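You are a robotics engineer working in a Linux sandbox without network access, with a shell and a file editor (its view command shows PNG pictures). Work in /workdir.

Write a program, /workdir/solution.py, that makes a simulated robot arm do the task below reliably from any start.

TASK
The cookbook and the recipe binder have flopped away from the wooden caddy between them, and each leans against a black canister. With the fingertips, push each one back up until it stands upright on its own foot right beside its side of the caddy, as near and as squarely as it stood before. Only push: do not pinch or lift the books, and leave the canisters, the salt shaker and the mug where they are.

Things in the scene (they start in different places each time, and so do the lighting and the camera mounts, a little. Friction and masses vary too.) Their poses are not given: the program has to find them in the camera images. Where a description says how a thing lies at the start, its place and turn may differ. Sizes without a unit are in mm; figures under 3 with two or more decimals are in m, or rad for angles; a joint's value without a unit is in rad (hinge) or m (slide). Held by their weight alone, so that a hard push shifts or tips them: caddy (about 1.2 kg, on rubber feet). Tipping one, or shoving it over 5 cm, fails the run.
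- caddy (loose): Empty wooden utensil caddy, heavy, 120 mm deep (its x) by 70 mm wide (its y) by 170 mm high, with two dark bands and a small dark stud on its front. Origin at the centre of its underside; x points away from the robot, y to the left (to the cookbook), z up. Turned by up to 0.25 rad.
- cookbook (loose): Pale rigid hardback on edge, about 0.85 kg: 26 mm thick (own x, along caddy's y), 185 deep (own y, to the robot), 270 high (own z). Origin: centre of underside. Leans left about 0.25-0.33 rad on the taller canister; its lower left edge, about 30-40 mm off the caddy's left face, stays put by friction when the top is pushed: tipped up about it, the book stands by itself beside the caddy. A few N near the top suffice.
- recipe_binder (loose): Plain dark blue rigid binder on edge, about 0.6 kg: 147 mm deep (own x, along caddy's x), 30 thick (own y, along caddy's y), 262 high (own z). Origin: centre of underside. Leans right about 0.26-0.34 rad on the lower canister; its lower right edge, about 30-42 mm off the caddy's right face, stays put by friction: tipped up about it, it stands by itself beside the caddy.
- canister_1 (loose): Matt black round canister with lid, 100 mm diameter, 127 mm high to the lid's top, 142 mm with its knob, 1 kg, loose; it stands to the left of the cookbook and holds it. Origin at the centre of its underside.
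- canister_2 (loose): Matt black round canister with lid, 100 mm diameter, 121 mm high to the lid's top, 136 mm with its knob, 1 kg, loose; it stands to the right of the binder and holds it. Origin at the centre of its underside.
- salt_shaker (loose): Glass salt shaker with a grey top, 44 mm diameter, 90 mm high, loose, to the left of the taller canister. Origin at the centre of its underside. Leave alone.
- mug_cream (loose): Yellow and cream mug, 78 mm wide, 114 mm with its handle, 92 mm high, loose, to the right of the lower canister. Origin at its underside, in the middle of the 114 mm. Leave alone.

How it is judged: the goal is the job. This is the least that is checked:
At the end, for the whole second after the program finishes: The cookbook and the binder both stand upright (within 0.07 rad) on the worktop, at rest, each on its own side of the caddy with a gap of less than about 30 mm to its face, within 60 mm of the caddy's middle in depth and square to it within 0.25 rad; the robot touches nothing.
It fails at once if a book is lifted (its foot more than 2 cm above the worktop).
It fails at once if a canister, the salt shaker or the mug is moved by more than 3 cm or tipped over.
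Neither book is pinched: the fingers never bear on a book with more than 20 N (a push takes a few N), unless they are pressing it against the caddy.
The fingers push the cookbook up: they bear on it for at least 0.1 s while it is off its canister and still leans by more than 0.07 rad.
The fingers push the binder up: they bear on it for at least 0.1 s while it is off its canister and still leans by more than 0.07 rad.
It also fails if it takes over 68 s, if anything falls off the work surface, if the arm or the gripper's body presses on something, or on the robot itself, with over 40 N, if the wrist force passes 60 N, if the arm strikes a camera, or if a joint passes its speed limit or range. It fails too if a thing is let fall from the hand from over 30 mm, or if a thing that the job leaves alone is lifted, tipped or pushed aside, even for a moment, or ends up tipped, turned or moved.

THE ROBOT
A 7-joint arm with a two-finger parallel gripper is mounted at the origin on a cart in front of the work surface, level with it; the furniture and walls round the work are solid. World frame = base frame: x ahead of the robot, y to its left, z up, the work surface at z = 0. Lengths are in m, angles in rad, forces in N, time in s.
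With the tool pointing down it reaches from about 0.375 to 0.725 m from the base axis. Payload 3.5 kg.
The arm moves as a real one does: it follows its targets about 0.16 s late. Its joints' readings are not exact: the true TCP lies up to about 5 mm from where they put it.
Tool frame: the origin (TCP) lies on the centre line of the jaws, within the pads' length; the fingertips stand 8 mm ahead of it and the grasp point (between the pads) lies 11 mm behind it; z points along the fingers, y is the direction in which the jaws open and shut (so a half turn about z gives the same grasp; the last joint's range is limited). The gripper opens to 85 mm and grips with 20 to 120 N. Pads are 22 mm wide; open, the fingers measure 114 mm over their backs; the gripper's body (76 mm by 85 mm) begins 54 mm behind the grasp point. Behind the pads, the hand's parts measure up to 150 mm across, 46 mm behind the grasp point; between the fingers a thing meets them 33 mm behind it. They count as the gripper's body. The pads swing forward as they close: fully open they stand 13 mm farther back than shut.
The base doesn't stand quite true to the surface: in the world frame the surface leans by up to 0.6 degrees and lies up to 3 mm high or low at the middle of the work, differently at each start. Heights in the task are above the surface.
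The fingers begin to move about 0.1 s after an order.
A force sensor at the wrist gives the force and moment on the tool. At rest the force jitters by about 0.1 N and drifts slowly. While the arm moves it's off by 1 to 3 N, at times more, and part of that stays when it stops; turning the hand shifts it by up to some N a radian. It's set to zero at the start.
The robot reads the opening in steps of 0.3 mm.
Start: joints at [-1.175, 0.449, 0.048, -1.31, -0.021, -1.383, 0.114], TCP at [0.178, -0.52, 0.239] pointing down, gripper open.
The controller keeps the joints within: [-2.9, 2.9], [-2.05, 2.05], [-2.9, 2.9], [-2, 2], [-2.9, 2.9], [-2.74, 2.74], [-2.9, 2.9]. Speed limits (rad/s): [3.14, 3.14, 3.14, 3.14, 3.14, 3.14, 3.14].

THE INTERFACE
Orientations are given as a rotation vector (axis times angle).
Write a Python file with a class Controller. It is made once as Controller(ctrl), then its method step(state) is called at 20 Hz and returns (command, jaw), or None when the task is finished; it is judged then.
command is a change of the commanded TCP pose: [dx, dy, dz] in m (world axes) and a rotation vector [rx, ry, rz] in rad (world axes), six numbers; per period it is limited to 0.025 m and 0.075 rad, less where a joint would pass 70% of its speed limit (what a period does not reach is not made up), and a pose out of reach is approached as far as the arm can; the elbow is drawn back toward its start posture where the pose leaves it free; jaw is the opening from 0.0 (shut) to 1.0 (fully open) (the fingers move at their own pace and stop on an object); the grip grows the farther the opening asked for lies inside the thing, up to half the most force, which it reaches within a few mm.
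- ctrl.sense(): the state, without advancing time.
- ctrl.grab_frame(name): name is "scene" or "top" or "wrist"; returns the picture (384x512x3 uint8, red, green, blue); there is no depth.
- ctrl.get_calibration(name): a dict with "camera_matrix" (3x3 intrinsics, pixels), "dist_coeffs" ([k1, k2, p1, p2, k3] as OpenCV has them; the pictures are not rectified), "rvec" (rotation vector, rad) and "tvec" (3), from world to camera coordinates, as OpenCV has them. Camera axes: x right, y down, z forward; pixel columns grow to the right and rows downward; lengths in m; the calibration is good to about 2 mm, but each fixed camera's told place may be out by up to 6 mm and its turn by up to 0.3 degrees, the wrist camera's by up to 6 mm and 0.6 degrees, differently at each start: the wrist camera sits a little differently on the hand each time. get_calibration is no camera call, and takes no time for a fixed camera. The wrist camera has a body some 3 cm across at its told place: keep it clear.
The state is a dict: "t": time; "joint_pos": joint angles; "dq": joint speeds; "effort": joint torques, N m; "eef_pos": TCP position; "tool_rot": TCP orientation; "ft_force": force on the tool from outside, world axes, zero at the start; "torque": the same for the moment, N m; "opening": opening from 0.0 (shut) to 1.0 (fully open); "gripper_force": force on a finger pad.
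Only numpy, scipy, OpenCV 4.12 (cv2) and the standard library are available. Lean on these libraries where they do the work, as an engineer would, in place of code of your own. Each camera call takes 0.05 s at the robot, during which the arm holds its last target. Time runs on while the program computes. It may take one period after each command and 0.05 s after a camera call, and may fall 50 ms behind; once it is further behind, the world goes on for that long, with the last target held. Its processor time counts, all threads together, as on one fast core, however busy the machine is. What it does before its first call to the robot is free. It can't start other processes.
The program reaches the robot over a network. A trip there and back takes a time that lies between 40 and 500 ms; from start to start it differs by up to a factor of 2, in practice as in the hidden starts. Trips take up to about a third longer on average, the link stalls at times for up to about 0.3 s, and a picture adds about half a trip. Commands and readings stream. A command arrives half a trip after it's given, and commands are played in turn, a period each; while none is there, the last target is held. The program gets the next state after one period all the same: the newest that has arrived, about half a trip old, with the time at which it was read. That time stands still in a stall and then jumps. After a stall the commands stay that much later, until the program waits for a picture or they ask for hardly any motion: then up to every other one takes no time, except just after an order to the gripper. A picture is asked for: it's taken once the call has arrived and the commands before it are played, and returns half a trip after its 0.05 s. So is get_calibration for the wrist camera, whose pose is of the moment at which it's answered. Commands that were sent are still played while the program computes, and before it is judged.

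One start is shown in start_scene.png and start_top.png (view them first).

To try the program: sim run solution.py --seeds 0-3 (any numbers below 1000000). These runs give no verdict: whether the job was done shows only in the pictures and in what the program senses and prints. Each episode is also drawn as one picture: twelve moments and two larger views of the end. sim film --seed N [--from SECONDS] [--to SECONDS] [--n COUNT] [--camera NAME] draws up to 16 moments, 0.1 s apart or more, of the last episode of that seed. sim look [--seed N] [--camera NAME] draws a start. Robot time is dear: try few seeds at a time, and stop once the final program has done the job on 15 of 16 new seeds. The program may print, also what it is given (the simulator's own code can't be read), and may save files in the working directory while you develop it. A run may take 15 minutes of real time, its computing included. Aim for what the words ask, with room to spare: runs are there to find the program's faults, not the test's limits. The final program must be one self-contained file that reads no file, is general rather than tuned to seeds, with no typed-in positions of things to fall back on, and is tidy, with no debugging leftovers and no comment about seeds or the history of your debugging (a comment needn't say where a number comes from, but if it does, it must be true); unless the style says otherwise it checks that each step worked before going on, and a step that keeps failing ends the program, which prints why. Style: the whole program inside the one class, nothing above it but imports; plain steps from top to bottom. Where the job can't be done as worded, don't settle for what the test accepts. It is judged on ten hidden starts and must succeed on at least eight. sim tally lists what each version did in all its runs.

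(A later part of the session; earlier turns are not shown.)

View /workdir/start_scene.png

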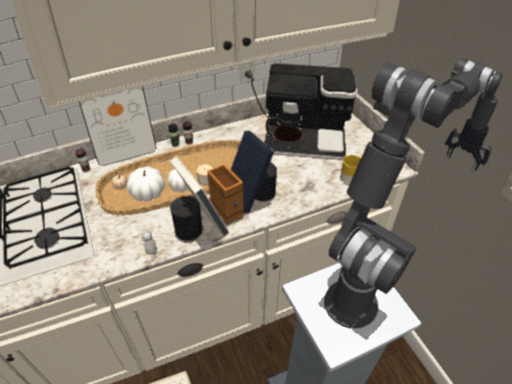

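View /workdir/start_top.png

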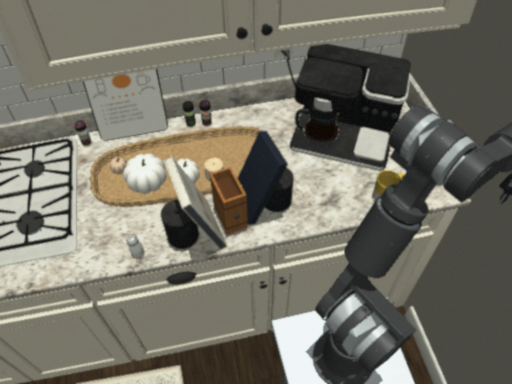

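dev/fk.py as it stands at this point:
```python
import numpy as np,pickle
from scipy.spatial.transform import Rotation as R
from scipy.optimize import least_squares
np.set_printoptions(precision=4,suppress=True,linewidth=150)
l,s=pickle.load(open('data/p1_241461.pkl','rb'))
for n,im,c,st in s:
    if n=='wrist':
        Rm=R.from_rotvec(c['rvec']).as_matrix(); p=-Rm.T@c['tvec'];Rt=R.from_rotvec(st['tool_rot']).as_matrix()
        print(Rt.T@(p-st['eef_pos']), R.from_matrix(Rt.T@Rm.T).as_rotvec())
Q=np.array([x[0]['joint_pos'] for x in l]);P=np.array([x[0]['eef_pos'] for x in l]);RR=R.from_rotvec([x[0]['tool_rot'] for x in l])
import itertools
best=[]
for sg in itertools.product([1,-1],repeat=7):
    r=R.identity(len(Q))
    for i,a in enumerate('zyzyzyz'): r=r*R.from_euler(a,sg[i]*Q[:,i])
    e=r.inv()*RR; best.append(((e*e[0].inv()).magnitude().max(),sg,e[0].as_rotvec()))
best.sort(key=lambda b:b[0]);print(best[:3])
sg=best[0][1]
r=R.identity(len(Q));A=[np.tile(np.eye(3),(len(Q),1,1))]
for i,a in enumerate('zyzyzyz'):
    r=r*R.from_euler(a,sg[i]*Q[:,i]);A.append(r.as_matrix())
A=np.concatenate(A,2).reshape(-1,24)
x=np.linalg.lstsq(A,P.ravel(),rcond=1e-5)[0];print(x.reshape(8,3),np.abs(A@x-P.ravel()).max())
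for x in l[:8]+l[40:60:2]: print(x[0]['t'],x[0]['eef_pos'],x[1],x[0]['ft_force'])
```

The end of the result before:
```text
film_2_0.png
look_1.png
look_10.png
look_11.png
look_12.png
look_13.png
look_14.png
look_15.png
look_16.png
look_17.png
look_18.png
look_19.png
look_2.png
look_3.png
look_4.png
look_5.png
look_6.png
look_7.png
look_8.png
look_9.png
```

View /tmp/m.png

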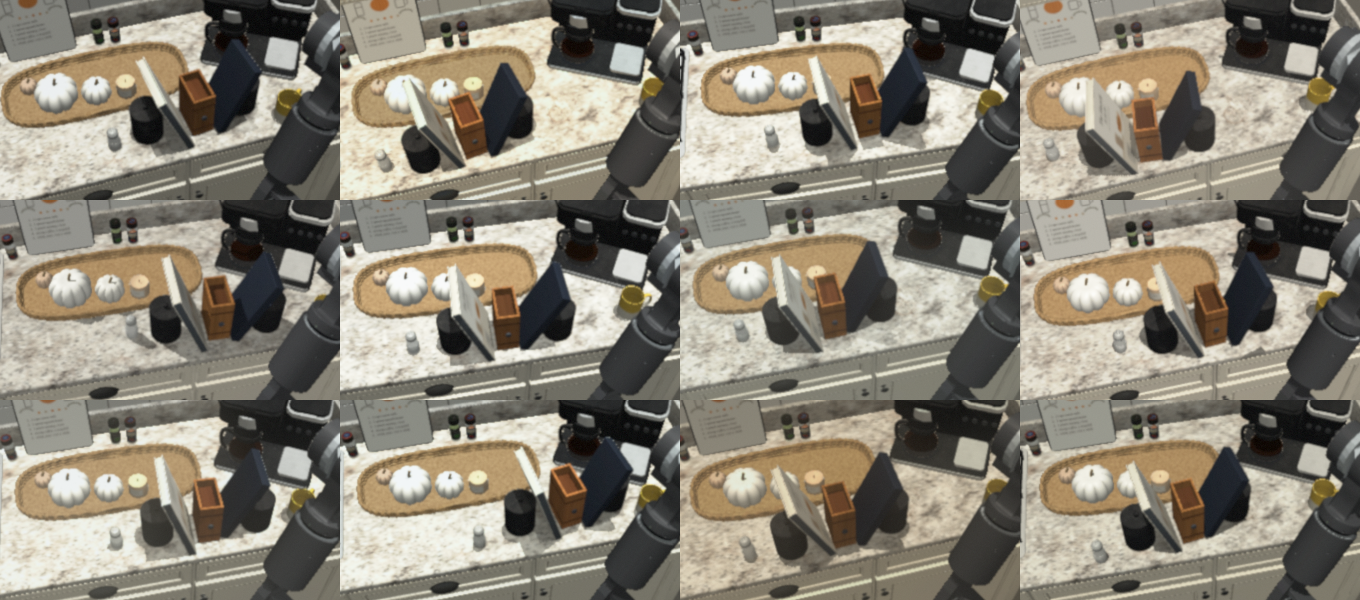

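```bash
cd /workdir; cat > solution.py <<'E'
import itertools

import cv2
import numpy as np
from scipy.ndimage import map_coordinates
from scipy.optimize import least_squares
from scipy.spatial.transform import Rotation


class Controller:
    """Tips the binder and the cookbook back onto their feet with the shut fingertips.

    The caddy and the books are modelled as boxes, whose edges are fitted to wrist pictures.
    The model's entries are:
      caddy:  x, y, z, roll, pitch and yaw in the world.
      a book: its outer foot edge (the pivot) as a shift along the caddy, a distance from the
              caddy's face and a turn, and then its lean away from the caddy.
      mount:  shift and turn of the wrist camera from its told pose, in its own axes.
    """

    PERIOD = 0.05

    # Depth, width and height, along the caddy's axes.
    SIZE = {"caddy": np.array([0.120, 0.070, 0.170]),
            "binder": np.array([0.147, 0.030, 0.262]),
            "cookbook": np.array([0.185, 0.026, 0.270])}
    SIDE = {"binder": -1, "cookbook": 1}

    # How far each entry of the model may be expected to lie from its first guess.
    SPREAD = {"caddy": [0.02, 0.02, 0.002, 0.005, 0.005, 0.1],
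              "binder": [0.02, 0.006, 0.03, 0.1],
              "cookbook": [0.02, 0.006, 0.03, 0.1],
              "mount": [0.003, 0.003, 0.003, 0.005, 0.005, 0.005]}

    # Wrist views: TCP offset from the caddy's foot, then the hand's pitch, roll and spin.
    VIEWS = {"left": ([-0.09, 0.14, 0.42], 0.35, -0.25, 0.0),
             "middle": ([-0.09, 0.0, 0.44], 0.33, 0.0, 0.0),
             "right": ([-0.07, -0.11, 0.40], 0.25, 0.62, np.pi / 2)}
    FINGER_ROW = 222        # the fingers hide the wrist picture below this row

    WRIST_LENGTH = 0.313    # from the TCP back to the wrist joint
    TIP_AHEAD = 0.008
    PAD_HALF_WIDTH = 0.011

    PUSH_ROLL = 0.58        # more than a book leans, so that the tips meet it first
    PUSH_BELOW_TOP = 0.028
    STANDOFF = 0.025
    CLEAR_HEIGHT = 0.32
    PUSH_RATE = 0.12        # rad/s of the book's lean
    END_LEANS = (0.025, 0.0, -0.02)     # where each try stops; a book tips over by itself at 0.1
    FORCE_LIMIT = 8.0

    UPRIGHT = 0.04
    MAX_GAP = 0.025
    MAX_SHIFT = 0.05
    MAX_TURN = 0.15

    def __init__(self, ctrl):
        self.ctrl = ctrl
        self.state = ctrl.sense()
        self.position = np.array(self.state["eef_pos"])
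        self.rotation = Rotation.from_rotvec(self.state["tool_rot"])
        self.model = {}
        self.script = self.run()

    def step(self, state):
        self.state = state
        try:
            command = next(self.script, None)
        except RuntimeError as error:
            print(f"Stopped at {state['t']:.1f} s: {error}")
            return None
        return None if command is None else (command, 0.0)

    # ------------------------------------------------------------------ the job

    def run(self):
        self.find_caddy()
        yield from self.swing_in()
        yield from self.survey(("middle", "left", "right"))

        for end_lean in self.END_LEANS:
            for book in self.leaning_books():
                yield from self.push_up(book, end_lean)
            yield from self.survey(("left", "middle"))
            if not self.leaning_books():
                break
        else:
            raise RuntimeError(f"still leaning after every try: {self.leaning_books()}")

        for book in self.SIDE:
            self.check_place(book)
        print("Both books stand beside the caddy.")

    def swing_in(self):
        """Rise and come round the base, short of the worktop and the wall cabinets."""
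        yield from self.move([0.37, -0.27, 0.41], self.hand(0.1, 0.0, -0.6), speed=0.35)

    def survey(self, names):
        """Take the named wrist views and fit the model to them; a poor fit is tried afresh."""
        for _ in range(2):
            views = {}
            for name in names:
                offset, pitch, roll, spin = self.VIEWS[name]
                target = np.append(self.model["caddy"][:2], 0.0) + offset
                yield from self.move(target, self.hand(pitch, roll, spin))
                yield from self.settle()
                views[name] = self.take_view("wrist")
            support = self.fit_model(views)
            print(f"{self.state['t']:.1f} s: edges found", support, "; leans",
                  {book: round(float(self.model[book][3]), 3) for book in self.SIDE})
            if min(support.values()) > 0.45:
                return
        raise RuntimeError("the caddy and the books cannot be made out in the wrist pictures")

    def leaning_books(self):
        return [book for book in self.SIDE if abs(self.model[book][3]) > self.UPRIGHT]

    def push_up(self, book, end_lean):
        """Come down outside the book, follow its arc until it stands, and go back the same way."""
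        start_lean = self.model[book][3] + self.STANDOFF / self.SIZE[book][2]
        hand = self.push_hand(book, start_lean, self.PUSH_ROLL)
        start = self.push_point(book, start_lean, hand)
        above = np.append(start[:2], self.CLEAR_HEIGHT)
        hand_above = self.push_hand(book, start_lean, self.PUSH_ROLL / 2)

        yield from self.move(above, hand_above)
        yield from self.move(start, hand, speed=0.12)
        yield from self.settle()
        if np.linalg.norm(self.state["eef_pos"] - start) > 0.005:
            raise RuntimeError(f"the fingers cannot get beside the {book}")

        rest_force = np.array(self.state["ft_force"])
        step = self.PUSH_RATE * self.PERIOD
        lean, peak = start_lean, 0.0
        while lean > end_lean and peak < self.FORCE_LIMIT:
            lean = max(lean - step, end_lean)
            yield self.command(self.push_point(book, lean, hand), hand)
            peak = max(peak, np.linalg.norm(self.state["ft_force"] - rest_force))
        print(f"{self.state['t']:.1f} s: pushed the {book} to lean {lean:.3f}, peak {peak:.1f} N")

        # The fingers stay to catch the rocking, and would let a book that did not tip down gently.
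        if peak < self.FORCE_LIMIT:
            yield from self.wait(1.5)
        while lean < start_lean:
            lean = min(lean + 1.5 * step, start_lean)
            yield self.command(self.push_point(book, lean, hand), hand)
        yield from self.move(above, hand_above)

    def push_hand(self, book, lean, roll):
        """The hand rolled toward the book, and pitched to keep the wrist in easy reach."""
        side = self.SIDE[book]
        yaw = self.model["caddy"][5] + self.model[book][2]
        tip = self.push_point(book, lean, Rotation.identity())
        hands = [Rotation.from_euler("z", yaw) * self.hand(pitch, -side * roll, np.pi / 2)
                 for pitch in np.linspace(0.0, 0.75, 31)]
        wrists = np.array([tip - hand.apply([0, 0, self.WRIST_LENGTH]) for hand in hands])
        reach = np.hypot(wrists[:, 0], wrists[:, 1])
        toward_cabinets = np.maximum(wrists[:, 0] - 0.45, 0.0)
        return hands[np.argmin(np.abs(reach - 0.55) + 3 * toward_cabinets)]

    def push_point(self, book, lean, hand):
        """The TCP position at which the pads' leading corner touches the book at this lean."""
        side = self.SIDE[book]
        _, thickness, height = self.SIZE[book]
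        turn, centre = self.box(book, {**self.model, book: np.append(self.model[book][:3], lean)})
        contact = centre + turn @ [0.0, side * thickness / 2, height / 2 - self.PUSH_BELOW_TOP]
        return contact - hand.apply([-side * self.PAD_HALF_WIDTH, 0.0, self.TIP_AHEAD])

    def check_place(self, book):
        shift, distance, turn, lean = self.model[book]
        gap = distance - self.SIZE[book][1]
        print(f"{book}: lean {lean:.3f} rad, gap {gap * 1000:.0f} mm, "
              f"{shift * 1000:.0f} mm off the middle, turned {turn:.3f} rad")
        if gap > self.MAX_GAP or abs(shift) > self.MAX_SHIFT or abs(turn) > self.MAX_TURN:
            raise RuntimeError(f"the {book} stands, but not squarely beside the caddy")

    # ------------------------------------------------------------------ motion

    @staticmethod
    def hand(pitch, roll, spin):
        """Tool pointing down, spun about itself, rolled to the left and pitched forward."""
        return Rotation.from_euler("YXZ", [-pitch, roll, spin]) * Rotation.from_euler("x", np.pi)

    def command(self, position, rotation):
        change = np.append(position - self.position, (rotation * self.rotation.inv()).as_rotvec())
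        self.position, self.rotation = position, rotation
        return change

    def move(self, position, rotation, speed=0.25, turn_rate=1.1):
        """A straight move that eases in and out; the speeds are its peaks."""
        origin, start = self.position, self.rotation
        shift = np.asarray(position) - origin
        turn = (rotation * start.inv()).as_rotvec()
        duration = 1.5 * max(np.linalg.norm(shift) / speed, np.linalg.norm(turn) / turn_rate, 0.2)
        for phase in np.linspace(0, 1, int(duration / self.PERIOD) + 2)[1:]:
            share = phase * phase * (3 - 2 * phase)
            yield self.command(origin + share * shift, Rotation.from_rotvec(share * turn) * start)

    def wait(self, duration):
        for _ in range(round(duration / self.PERIOD)):
            yield np.zeros(6)

    def settle(self):
        """Wait for the arm to stop at its target, making up once for any motion that was lost."""
        target = self.position, self.rotation
        yield from self.come_to_rest()
        self.position = np.array(self.state["eef_pos"])
        self.rotation = Rotation.from_rotvec(self.state["tool_rot"])
        miss = np.linalg.norm(target[0] - self.position)
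        if miss > 0.06:
            raise RuntimeError(f"the arm stopped {miss * 1000:.0f} mm short of its target")
        if miss > 0.004:
            yield from self.move(*target, speed=0.1)
            yield from self.come_to_rest()

    def come_to_rest(self):
        yield from self.wait(0.2)
        still_since = self.state["t"]
        for _ in range(round(4.0 / self.PERIOD)):
            yield np.zeros(6)
            if np.abs(self.state["dq"]).max() > 0.03:
                still_since = self.state["t"]
            elif self.state["t"] - still_since > 0.12:
                return
        raise RuntimeError("the arm does not come to rest")

    # ------------------------------------------------------------------ vision

    def take_view(self, camera):
        """An undistorted picture with its camera's told pose."""
        picture = self.ctrl.grab_frame(camera)
        told = self.ctrl.get_calibration(camera)
        matrix = np.asarray(told["camera_matrix"])
        picture = cv2.undistort(picture, matrix, np.asarray(told["dist_coeffs"])).astype(np.float32)
        return {"picture": picture,
                "tones": cv2.GaussianBlur(np.log(picture + 25), (0, 0), 0.8),
                "matrix": matrix,
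                "turn": Rotation.from_rotvec(np.ravel(told["rvec"])).as_matrix(),
                "shift": np.ravel(told["tvec"])}

    def find_caddy(self):
        """Roughly place the caddy: where over the worktop its box looks most reddish-brown."""
        places = np.mgrid[0.40:0.70:0.01, -0.30:0.55:0.01, 0:1].reshape(3, -1).T
        body = np.mgrid[-0.5:0.5:5j, -0.5:0.5:4j, 0:1:7j].reshape(3, -1).T * self.SIZE["caddy"]
        for _ in range(3):
            view = self.take_view("top")
            red, green, _ = cv2.split(view["picture"])
            redness = np.clip((red - green) / (red + green + 40), 0.0, 0.2)
            pixels = self.project(view, places[:, None] + body, np.zeros(6))
            scores = map_coordinates(redness, [pixels[..., 1], pixels[..., 0]], order=0).mean(1)
            if scores.max() > 0.08:
                self.model = {"caddy": np.append(places[scores.argmax()], np.zeros(3)),
                              "mount": np.zeros(6)}
                return
        raise RuntimeError("the caddy is not to be seen")

    def fit_model(self, views):
        """Search the middle view for each box, then refine them together on all the views."""
        middle = views["middle"]
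        self.search(middle, "caddy", self.model["caddy"] * [1, 1, 0, 0, 0, 0] + self.grid(
            np.linspace(-0.036, 0.036, 19), np.linspace(-0.024, 0.024, 17),
            [0], [0], [0], np.linspace(-0.3, 0.3, 16)))
        for book in self.SIDE:
            self.search(middle, book, self.grid(
                np.linspace(-0.04, 0.04, 17), np.linspace(0.028, 0.048, 5),
                [-0.03, 0.0, 0.03], np.linspace(-0.02, 0.38, 41)))

        guess = dict(self.model)
        for slide, reach in ((14, 5), (4, 4), (0, 3), (0, 2)):
            matches = [(view, self.match_edges(view, slide, reach)) for view in views.values()]
            self.adjust(matches, guess)

        found = {name: np.concatenate([match[name]["found"] for _, match in matches])
                 for name in self.SIZE}
        return {name: round(float(hits.sum() / max(hits.size, 30)), 2) for name, hits in found.items()}

    @staticmethod
    def grid(*axes):
        return np.array(list(itertools.product(*axes)))

    def box(self, name, model):
        """A box's rotation matrix and centre in the world; its entry may be a stack of candidates."""
        caddy = model["caddy"]
        turn, foot = Rotation.from_euler("xyz", caddy[..., 3:]), caddy[..., :3]
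        _, thickness, height = self.SIZE[name]
        if name == "caddy":
            return turn.as_matrix(), foot + turn.apply([0.0, 0.0, height / 2])
        side = self.SIDE[name]
        shift, distance, yaw, lean = model[name].T
        pivot = np.stack([shift, side * (self.SIZE["caddy"][1] / 2 + distance), 0 * shift], -1)
        tipped = turn * Rotation.from_euler("xz", np.stack([-side * lean, yaw], -1))
        centre = foot + turn.apply(pivot) + tipped.apply([0.0, -side * thickness / 2, height / 2])
        return tipped.as_matrix(), centre

    @staticmethod
    def project(view, points, mount):
        turn = Rotation.from_rotvec(mount[3:]).as_matrix()
        seen = points @ (turn @ view["turn"]).T + (turn @ view["shift"] + mount[:3])
        seen = seen @ view["matrix"].T
        return seen[..., :2] / seen[..., 2:]

    def outline(self, name, spacing):
        """Points along a box's twelve edges, and the edges' directions, in its own axes."""
        half = self.SIZE[name] / 2
        points, directions = [], []
        for axis in range(3):
            count = max(round(2 * half[axis] / spacing), 3)
            steps = [[-h, h] for h in half]
            steps[axis] = np.linspace(-half[axis], half[axis], 2 * count + 1)[1::2]
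            points.append(self.grid(*steps))
            directions.append(np.tile(np.eye(3)[axis], (4 * count, 1)))
        return np.vstack(points), np.vstack(directions)

    def edge_pixels(self, view, name, model, points, directions):
        """Where a box's edge points fall in the picture, and the edges' unit normals there."""
        turn, centre = self.box(name, model)
        turn = np.swapaxes(turn, -1, -2)
        world = points @ turn + centre[..., None, :]
        pixels = self.project(view, world, model["mount"])
        along = self.project(view, world + 0.001 * directions @ turn, model["mount"]) - pixels
        normals = along[..., ::-1] * [1, -1]
        return pixels, normals / (np.linalg.norm(normals, axis=-1, keepdims=True) + 1e-9)

    def unhidden(self, view, name, model, points):
        """Which of a box's points have a line of sight that passes through none of the boxes."""
        turn, centre = self.box(name, model)
        camera = -view["turn"].T @ view["shift"]
        rays = points @ turn.T + centre - camera
        clear = np.ones(len(points), bool)
        for other in self.SIZE.keys() & model.keys():
            turn, centre = self.box(other, model)
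            half = self.SIZE[other] / 2 - 0.0003
            walls = (np.array([[-half], [half]]) - (camera - centre) @ turn) / (rays @ turn + 1e-12)
            enter, leave = walls.min(0).max(1), walls.max(0).min(1)
            clear &= (enter > leave) | (enter > 1)
        return clear

    def contrast(self, view, pixels, normals, width):
        """The change of colour across an edge at these pixels; zero out of the usable picture."""
        flat = (-1, pixels.shape[-2], 2)
        near, far = (cv2.remap(view["tones"], (pixels + sign * width * normals).reshape(flat)
                               .astype(np.float32), None, cv2.INTER_LINEAR) for sign in (-1, 1))
        change = np.linalg.norm(near - far, axis=-1).reshape(pixels.shape[:-1])
        return change * self.in_picture(view, pixels)

    def in_picture(self, view, pixels):
        column, row = pixels[..., 0], pixels[..., 1]
        return (column > 8) & (column < view["tones"].shape[1] - 8) & (row > 8) & (row < self.FINGER_ROW)

    def search(self, view, name, candidates):
        """Set a box's entry to the candidate whose edges lie best on edges in the picture."""
        points, directions = self.outline(name, 0.02)
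        typical = {key: self.model[key] for key in ("caddy", "mount")}
        typical[name] = candidates.mean(0)
        seen = self.unhidden(view, name, typical, points)
        pixels, normals = self.edge_pixels(view, name, {**self.model, name: candidates},
                                           points[seen], directions[seen])
        scores = np.tanh(self.contrast(view, pixels, normals, 2.0) / 0.5).sum(1)
        self.model[name] = candidates[scores.argmax()]

    def match_edges(self, view, slide, reach):
        """Slide the whole outline onto the picture, then find each point's edge along its normal."""
        match = {}
        for name in self.SIZE:
            points, directions = self.outline(name, 0.008)
            pixels, normals = self.edge_pixels(view, name, self.model, points, directions)
            seen = self.unhidden(view, name, self.model, points) & self.in_picture(view, pixels)
            match[name] = {"points": points[seen], "pixels": pixels[seen], "normals": normals[seen]}

        pixels, normals = (np.vstack([edges[key] for edges in match.values()])
                           for key in ("pixels", "normals"))
        if len(pixels) == 0:
            raise RuntimeError("the wrist camera is not looking at the caddy")
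        slides = self.grid(*[np.arange(-slide, slide + 1)] * 2)
        scores = np.tanh(self.contrast(view, pixels + slides[:, None], normals, 1.5) / 0.5).sum(1)
        pixels = pixels + slides[scores.argmax()]

        offsets = np.arange(-reach - 0.25, reach + 0.5, 0.25)
        profiles = self.contrast(view, pixels + offsets[:, None, None] * normals, normals, 1.0)
        best = profiles.argmax(0)
        pixels = pixels + offsets[best, None] * normals
        found = (profiles.max(0) > 0.08) & (np.abs(offsets[best]) <= reach)

        ends = np.cumsum([len(edges["points"]) for edges in match.values()])[:-1]
        for edges, box_pixels, box_found in zip(match.values(), np.split(pixels, ends), np.split(found, ends)):
            edges.update(pixels=box_pixels, found=box_found)
        return match

    def adjust(self, matches, guess):
        """Robust least squares of the whole model on the matched edges, held loosely to the guess."""
        def pack(entries):
            return np.concatenate([entries[key] for key in self.SPREAD])

        def unpack(values):
            ends = np.cumsum([len(spread) for spread in self.SPREAD.values()])[:-1]
            return dict(zip(self.SPREAD, np.split(values, ends)))

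        def residuals(values):
            model = unpack(values)
            errors = [3 * (values - pack(guess)) / pack(self.SPREAD)]
            for name in self.SIZE:
                turn, centre = self.box(name, model)
                for view, match in matches:
                    edges = match[name]
                    pixels = self.project(view, edges["points"] @ turn.T + centre, model["mount"])
                    across = ((pixels - edges["pixels"]) * edges["normals"]).sum(1)[edges["found"]]
                    errors.append(np.sign(across) * np.sqrt(np.log1p(across ** 2)))
            return np.concatenate(errors)

        result = least_squares(residuals, pack(self.model), x_scale=pack(self.SPREAD), max_nfev=8)
        self.model = unpack(result.x)
E
cat > dev/off.py <<'E'
import sys,pickle,time,numpy as np,cv2
sys.path.insert(0,'/workdir')
from solution import Controller
np.set_printoptions(precision=4,suppress=True,linewidth=150)
class Fake:
    def __init__(s): s.cur=None
    def sense(s): return {'eef_pos':np.zeros(3),'tool_rot':np.zeros(3),'t':0}
    def grab_frame(s,n): return s.cur[1]
    def get_calibration(s,n): return s.cur[2]
def draw(c,v,k=2):
    im=cv2.resize(v['picture'].astype(np.uint8)[:250,:,::-1],None,fx=k,fy=k,interpolation=cv2.INTER_CUBIC)
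    m=c.match_edges(v,0,2)
    for n in c.SIZE:
        t,ce=c.box(n,c.model);px=c.project(v,m[n]['points']@t.T+ce,c.model['mount'])
        for p,f in zip(px,m[n]['found']):
            cv2.circle(im,tuple(np.round((p+.5)*k-.5).astype(int)),1,(0,255,0) if f else (0,0,255),-1)
    return im
if __name__=='__main__':
    l,s=pickle.load(open('data/p1_241461.pkl','rb'))
    f=Fake();c=Controller(f);f.cur=s[1];t=time.process_time();c.find_caddy();print(c.model,time.process_time()-t)
    vs={}
    for n,i in (('middle',3),('left',5),('right',2),('x',4)):
        f.cur=s[i];vs[n]=c.take_view('wrist')
    t=time.process_time();print(c.fit_model(vs),time.process_time()-t);print(c.model)
    ims=[draw(c,v) for v in vs.values()]
    cv2.imwrite('/tmp/m.png',np.vstack([np.hstack(ims[:2]),np.hstack(ims[2:])]))
E
OMP_NUM_THREADS=1 python3 dev/off.py
```

View /tmp/m.png

```text
{'caddy': array([0.56, 0.08, 0.  , 0.  , 0.  , 0.  ]), 'mount': array([0., 0., 0., 0., 0., 0.])} 0.05688770300000001
{'caddy': 0.68, 'binder': 0.94, 'cookbook': 0.38} 0.718266012
{'caddy': array([ 0.5186,  0.0847, -0.0017,  0.0007,  0.0002, -0.0427]), 'binder': array([-0.001 ,  0.0279,  0.0413,  0.4419]), 'cookbook': array([-0.0063,  0.0326,  0.0046,  0.0898]), 'mount': array([-0.0016,  0.0008,  0.0022, -0.002 , -0.0064,  0.0028])}
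```

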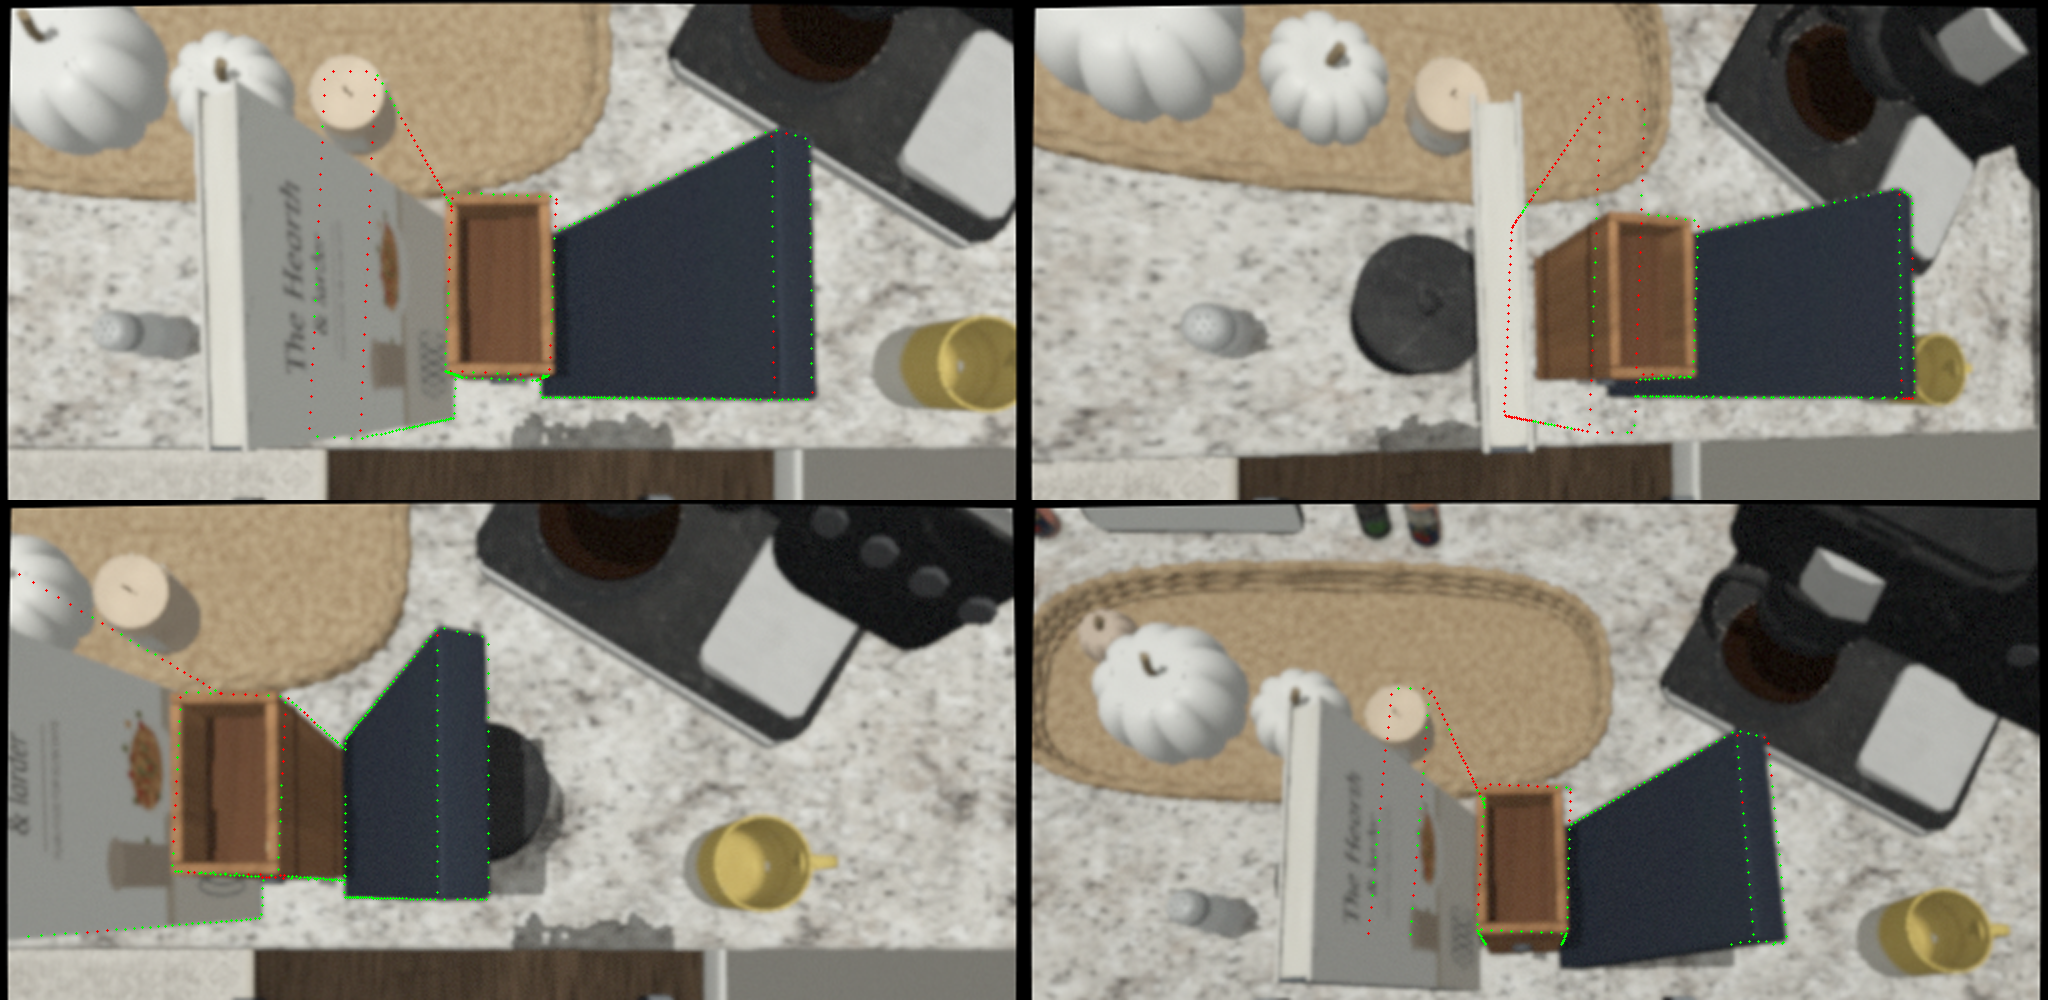

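```bash
cd /workdir; sed -i 's/np.linspace(-0.02, 0.38, 41)/np.linspace(-0.02, 0.58, 61)/; s/np.linspace(-0.036, 0.036, 19)/np.linspace(-0.048, 0.048, 25)/' solution.py; OMP_NUM_THREADS=1 python3 dev/off.py; python3 -c "
import cv2,numpy as np
o=[]
for i in [1,2,6,8,9,11,14,18]:
    im=cv2.imread(f'pics/look_{i}.png')[100:260,120:370].astype(np.float32);b,g,r=cv2.split(im)
    x=(r-g)/(r+g+40); o.append(np.vstack([im,cv2.applyColorMap(np.clip(x*255/.3,0,255).astype(np.uint8),cv2.COLORMAP_JET)]))
cv2.imwrite('/tmp/r.png',cv2.resize(np.vstack([np.hstack(o[:4]),np.hstack(o[4:])]),None,fx=1.5,fy=1.5))"
```

View /tmp/m.png

View /tmp/r.png

```text
{'caddy': array([0.56, 0.08, 0.  , 0.  , 0.  , 0.  ]), 'mount': array([0., 0., 0., 0., 0., 0.])} 0.03904712499999996
{'caddy': 0.89, 'binder': 0.95, 'cookbook': 0.8} 0.841635036
{'caddy': array([ 0.5166,  0.0857, -0.001 ,  0.0042,  0.0002,  0.0254]), 'binder': array([-0.0047,  0.0307, -0.0252,  0.4358]), 'cookbook': array([-0.0035,  0.0333,  0.0126,  0.324 ]), 'mount': array([-0.0014, -0.    ,  0.0008, -0.0008, -0.0106,  0.0042])}
[ WARN:0@0.082] global loadsave.cpp:1063 imwrite_ Unsupported depth image for selected encoder is fallbacked to CV_8U.
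```

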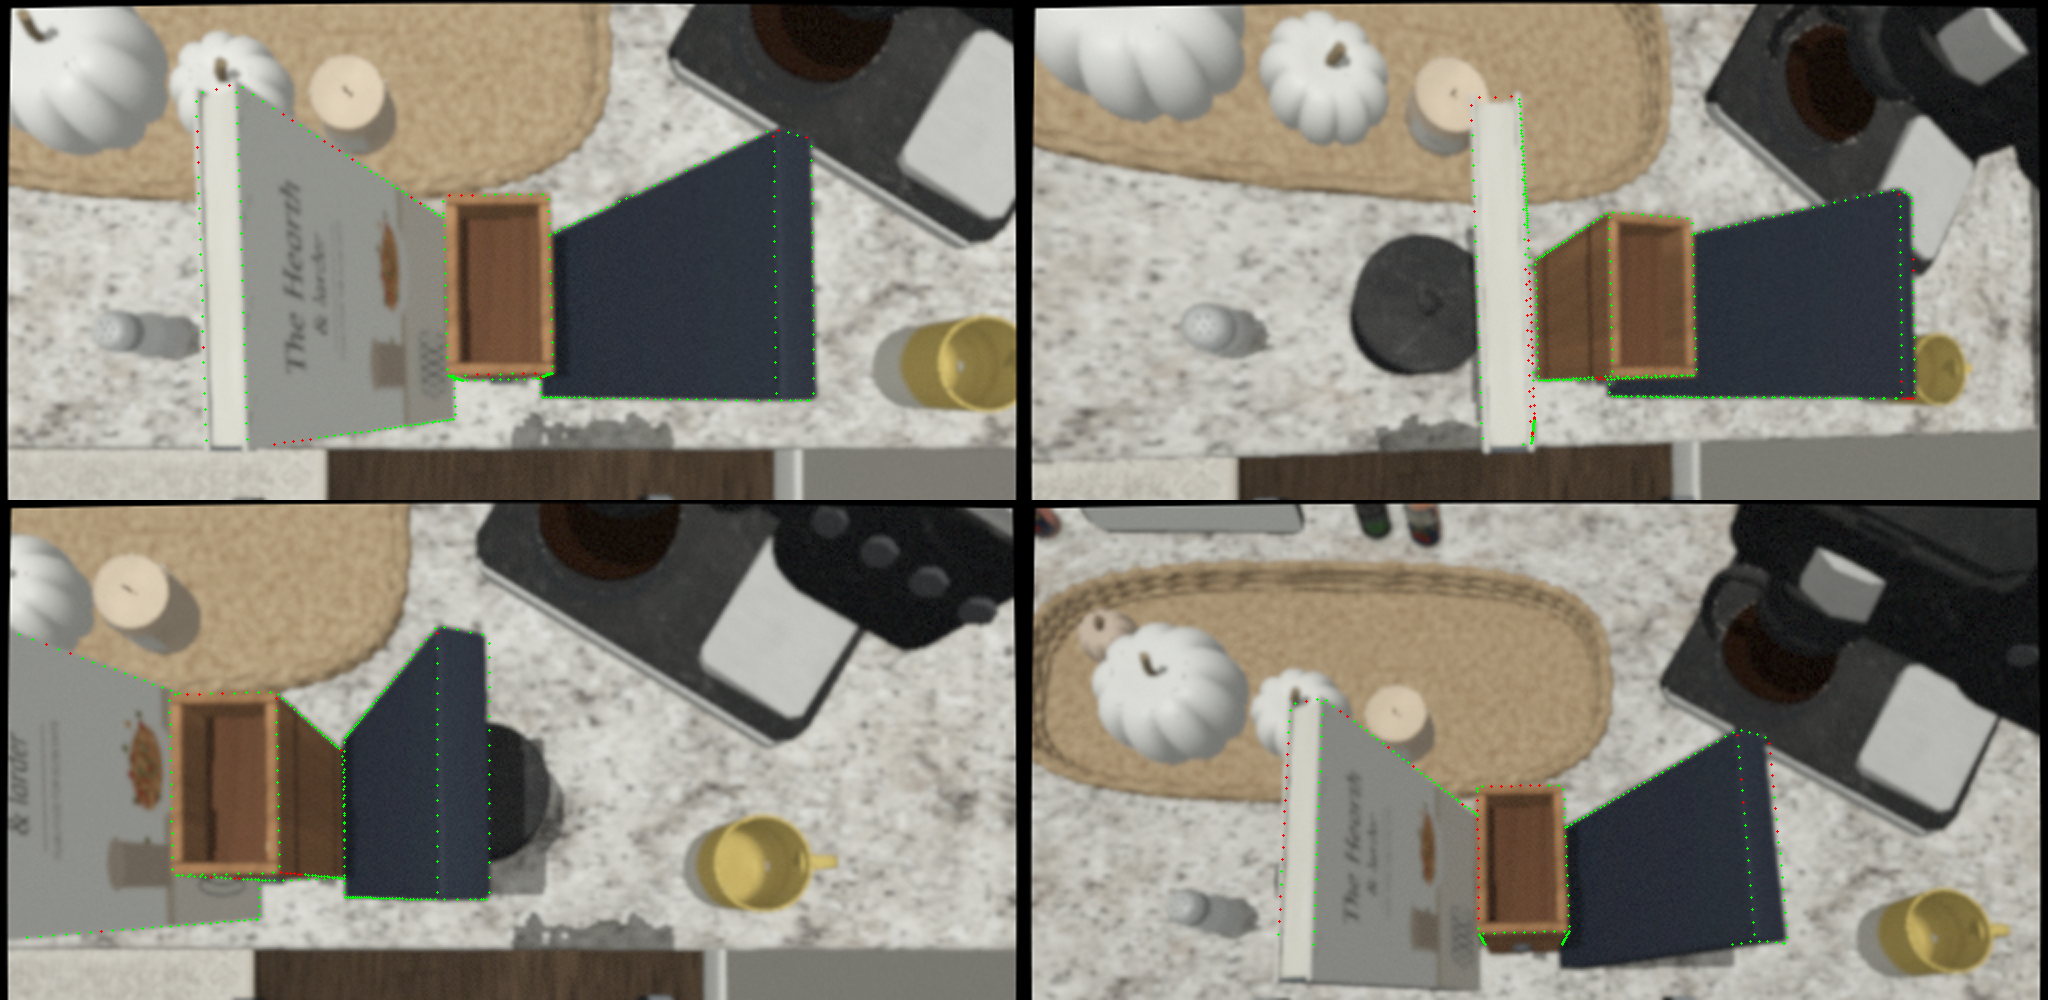

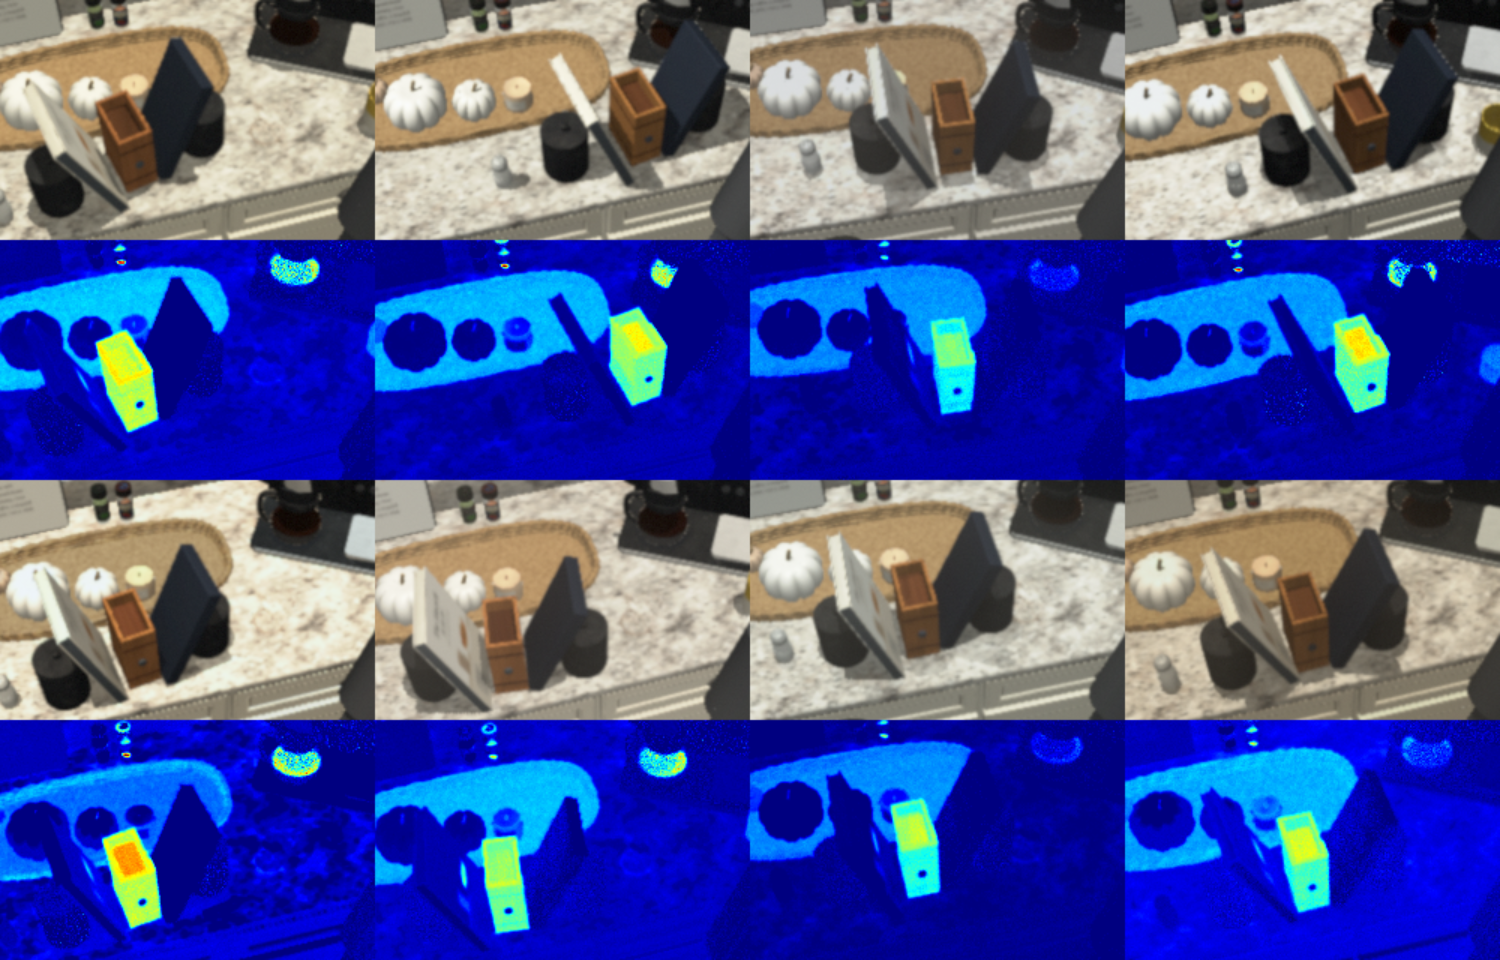

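```bash
cd /workdir; python3 - <<'E'
s=open('solution.py').read()
def rep(a,b):
    global s
    assert s.count(a)==1,a
    s=s.replace(a,b)
rep('''        body = np.mgrid[-0.5:0.5:5j, -0.5:0.5:4j, 0:1:7j].reshape(3, -1).T * self.SIZE["caddy"]
''','''        centres = places[:, None] + [0.0, 0.0, self.SIZE["caddy"][2] / 2]
        body = self.grid(*[np.linspace(-0.45, 0.45, 5)] * 3) * self.SIZE["caddy"]
''')
rep('''            redness = np.clip((red - green) / (red + green + 40), 0.0, 0.2)
            pixels = self.project(view, places[:, None] + body, np.zeros(6))
''','''            redness = np.clip((red - green) / (red + green + 40), 0.0, 0.2) ** 2
            redness -= cv2.blur(redness, (61, 61))
            pixels = self.project(view, centres + body, np.zeros(6))
''')
rep('scores.max() > 0.08','scores.max() > 0.004')
rep('where over the worktop its box looks most reddish-brown','where over the worktop its box stands out most as reddish-brown')
rep('self.model["caddy"] * [1, 1, 0, 0, 0, 0]','self.model["caddy"] * [1, 1, 1, 1, 1, 0]')
a=s.index('    def push_up');b=s.index('    def push_hand')
s=s[:a]+'''    def push_up(self, book, end_lean):
        """Come down outside the book, follow its arc until it stands, and go back the same way."""
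        lean = self.model[book][3]
        start_lean = lean + self.STANDOFF / self.SIZE[book][2]
        hand = self.push_hand(book, start_lean, lean + self.EXTRA_ROLL)
        hand_above = self.push_hand(book, start_lean, lean)
        start = self.push_point(book, start_lean, hand)
        above = np.append(start[:2], self.CLEAR_HEIGHT)

        yield from self.move(above, hand_above, speed=0.35)
        yield from self.move(start, hand, speed=0.15)
        yield from self.settle()
        if np.linalg.norm(self.state["eef_pos"] - start) > 0.006:
            raise RuntimeError(f"the fingers cannot get beside the {book}")

        rest_force, peak = np.array(self.state["ft_force"]), 0.0
        for share in self.ease((start_lean - end_lean) / self.PUSH_RATE):
            lean = start_lean + share * (end_lean - start_lean)
            yield self.command(self.push_point(book, lean, hand), hand)
            peak = max(peak, np.linalg.norm(self.state["ft_force"] - rest_force))
            if peak > self.FORCE_LIMIT:
                break
        else:
            yield from self.wait(1.2)   # the fingers stay to catch the book's rocking
        print(f"{self.state['t']:.1f} s: pushed the {book} to lean {lean:.3f}, peak {peak:.1f} N")

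        # Going back along the arc lets a book that has not tipped over down gently.
        for share in self.ease((start_lean - lean) / self.RETURN_RATE):
            yield self.command(self.push_point(book, lean + share * (start_lean - lean), hand), hand)
        yield from self.move(above, hand_above)

'''+s[b:]
rep('''        duration = 1.5 * max(np.linalg.norm(shift) / speed, np.linalg.norm(turn) / turn_rate, 0.2)
        for phase in np.linspace(0, 1, int(duration / self.PERIOD) + 2)[1:]:
            share = phase * phase * (3 - 2 * phase)
''','''        for share in self.ease(max(np.linalg.norm(shift) / speed, np.linalg.norm(turn) / turn_rate)):
''')
rep('''    def move(self''','''    def ease(self, time_at_peak_speed):
        """The share of a motion that is done after each period, starting and stopping smoothly."""
        periods = max(round(1.5 * time_at_peak_speed / self.PERIOD), 6)
        phase = np.arange(1, periods + 1) / periods
        return phase * phase * (3 - 2 * phase)

    def move(self''')
rep('''    PUSH_ROLL = 0.58        # more than a book leans, so that the tips meet it first
''','''    EXTRA_ROLL = 0.24       # the hand slants more than the book, so that the tips meet it first
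''')
rep('STANDOFF = 0.025','STANDOFF = 0.030')
rep('''    PUSH_RATE = 0.12        # rad/s of the book's lean
    END_LEANS = (0.025, 0.0, -0.02)     #''','''    PUSH_RATE = 0.2         # peak rad/s of the book's lean
    RETURN_RATE = 0.4
    END_LEANS = (0.025, -0.005)     #''')
open('solution.py','w').write(s)
E
cat > dev/rec.py <<'E'
import sys,pickle,numpy as np,copy
sys.path.insert(0,'/workdir')
ns={}
exec(open('/workdir/solution.py').read(),ns)
Base=ns['Controller']
class Tap:
    def __init__(s,c): s.c=c;s.shots=[]
    def sense(s): return s.c.sense()
    def grab_frame(s,n): s.im=s.c.grab_frame(n);return s.im
    def get_calibration(s,n):
        k=s.c.get_calibration(n);s.shots.append((n,s.im,k,s.c.sense()));return k
class Controller(Base):
    def __init__(s,ctrl):
        s.tap=Tap(ctrl);s.log=[];s.models=[];Base.__init__(s,s.tap)
    def fit_model(s,views):
        r=Base.fit_model(s,views);s.models.append(copy.deepcopy(s.model))
        print({k:np.round(v,4).tolist() for k,v in s.model.items()});return r
    def step(s,st):
        r=Base.step(s,st);s.log.append((st,s.position.copy(),s.rotation.as_rotvec()))
        if r is None:
            q=np.array([l[0]['joint_pos'] for l in s.log]);print('qmin',q.min(0).round(2),'qmax',q.max(0).round(2))
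            name='data/r_%d.pkl'%int(abs(s.tap.shots[0][2]['tvec'][0])*1e6);print(name)
            pickle.dump((s.log,s.tap.shots,s.models),open(name,'wb'))
        return r
E
cat > dev/coarse.py <<'E'
import sys;sys.path.insert(0,'dev')
from off import *
l,s=pickle.load(open('data/p1_241461.pkl','rb'))
f=Fake();c=Controller(f);f.cur=s[1];c.find_caddy();print(c.model['caddy'])
import solution
mc=solution.map_coordinates
def tap(*a,**k):
    r=mc(*a,**k);print('score %.4f'%r.mean(1).max(),end=' ');return r
solution.map_coordinates=tap
o=[]
for i in [*range(1,7),*range(8,20)]:
    f.cur=('top',cv2.imread(f'pics/look_{i}.png')[...,::-1].copy(),s[1][2]);c.find_caddy();print(i,c.model['caddy'][:2])
    v=c.take_view('top');t,ce=c.box('caddy',c.model);im=v['picture'].astype(np.uint8)[...,::-1].copy()
    for p in c.project(v,c.outline('caddy',.01)[0]@t.T+ce,np.zeros(6)): im[int(p[1]+.5),int(p[0]+.5)]=(0,255,0)
    o.append(im[110:260,150:360])
cv2.imwrite('/tmp/r.png',cv2.resize(np.vstack([np.hstack(o[i:i+6]) for i in (0,6,12)]),None,fx=1.4,fy=1.4))
E
python3 dev/coarse.py
```

View /tmp/r.png

```text
[0.53 0.09 0.   0.   0.   0.  ]
score 0.0166 1 [0.56 0.28]
score 0.0141 2 [0.56 0.  ]
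score 0.0140 3 [0.53 0.1 ]
score 0.0151 4 [0.53 0.1 ]
score 0.0158 5 [0.56 0.17]
score 0.0097 6 [0.59 0.12]
score 0.0145 8 [0.58 0.06]
score 0.0187 9 [0.54 0.28]
score 0.0155 10 [0.58 0.09]
score 0.0133 11 [0.5  0.29]
score 0.0136 12 [0.52 0.  ]
score 0.0144 13 [0.54 0.16]
score 0.0126 14 [0.6 0.2]
score 0.0140 15 [0.52 0.09]
score 0.0111 16 [0.55 0.02]
score 0.0152 17 [ 0.56 -0.04]
score 0.0129 18 [0.56 0.18]
score 0.0147 19 [0.57 0.15]
```

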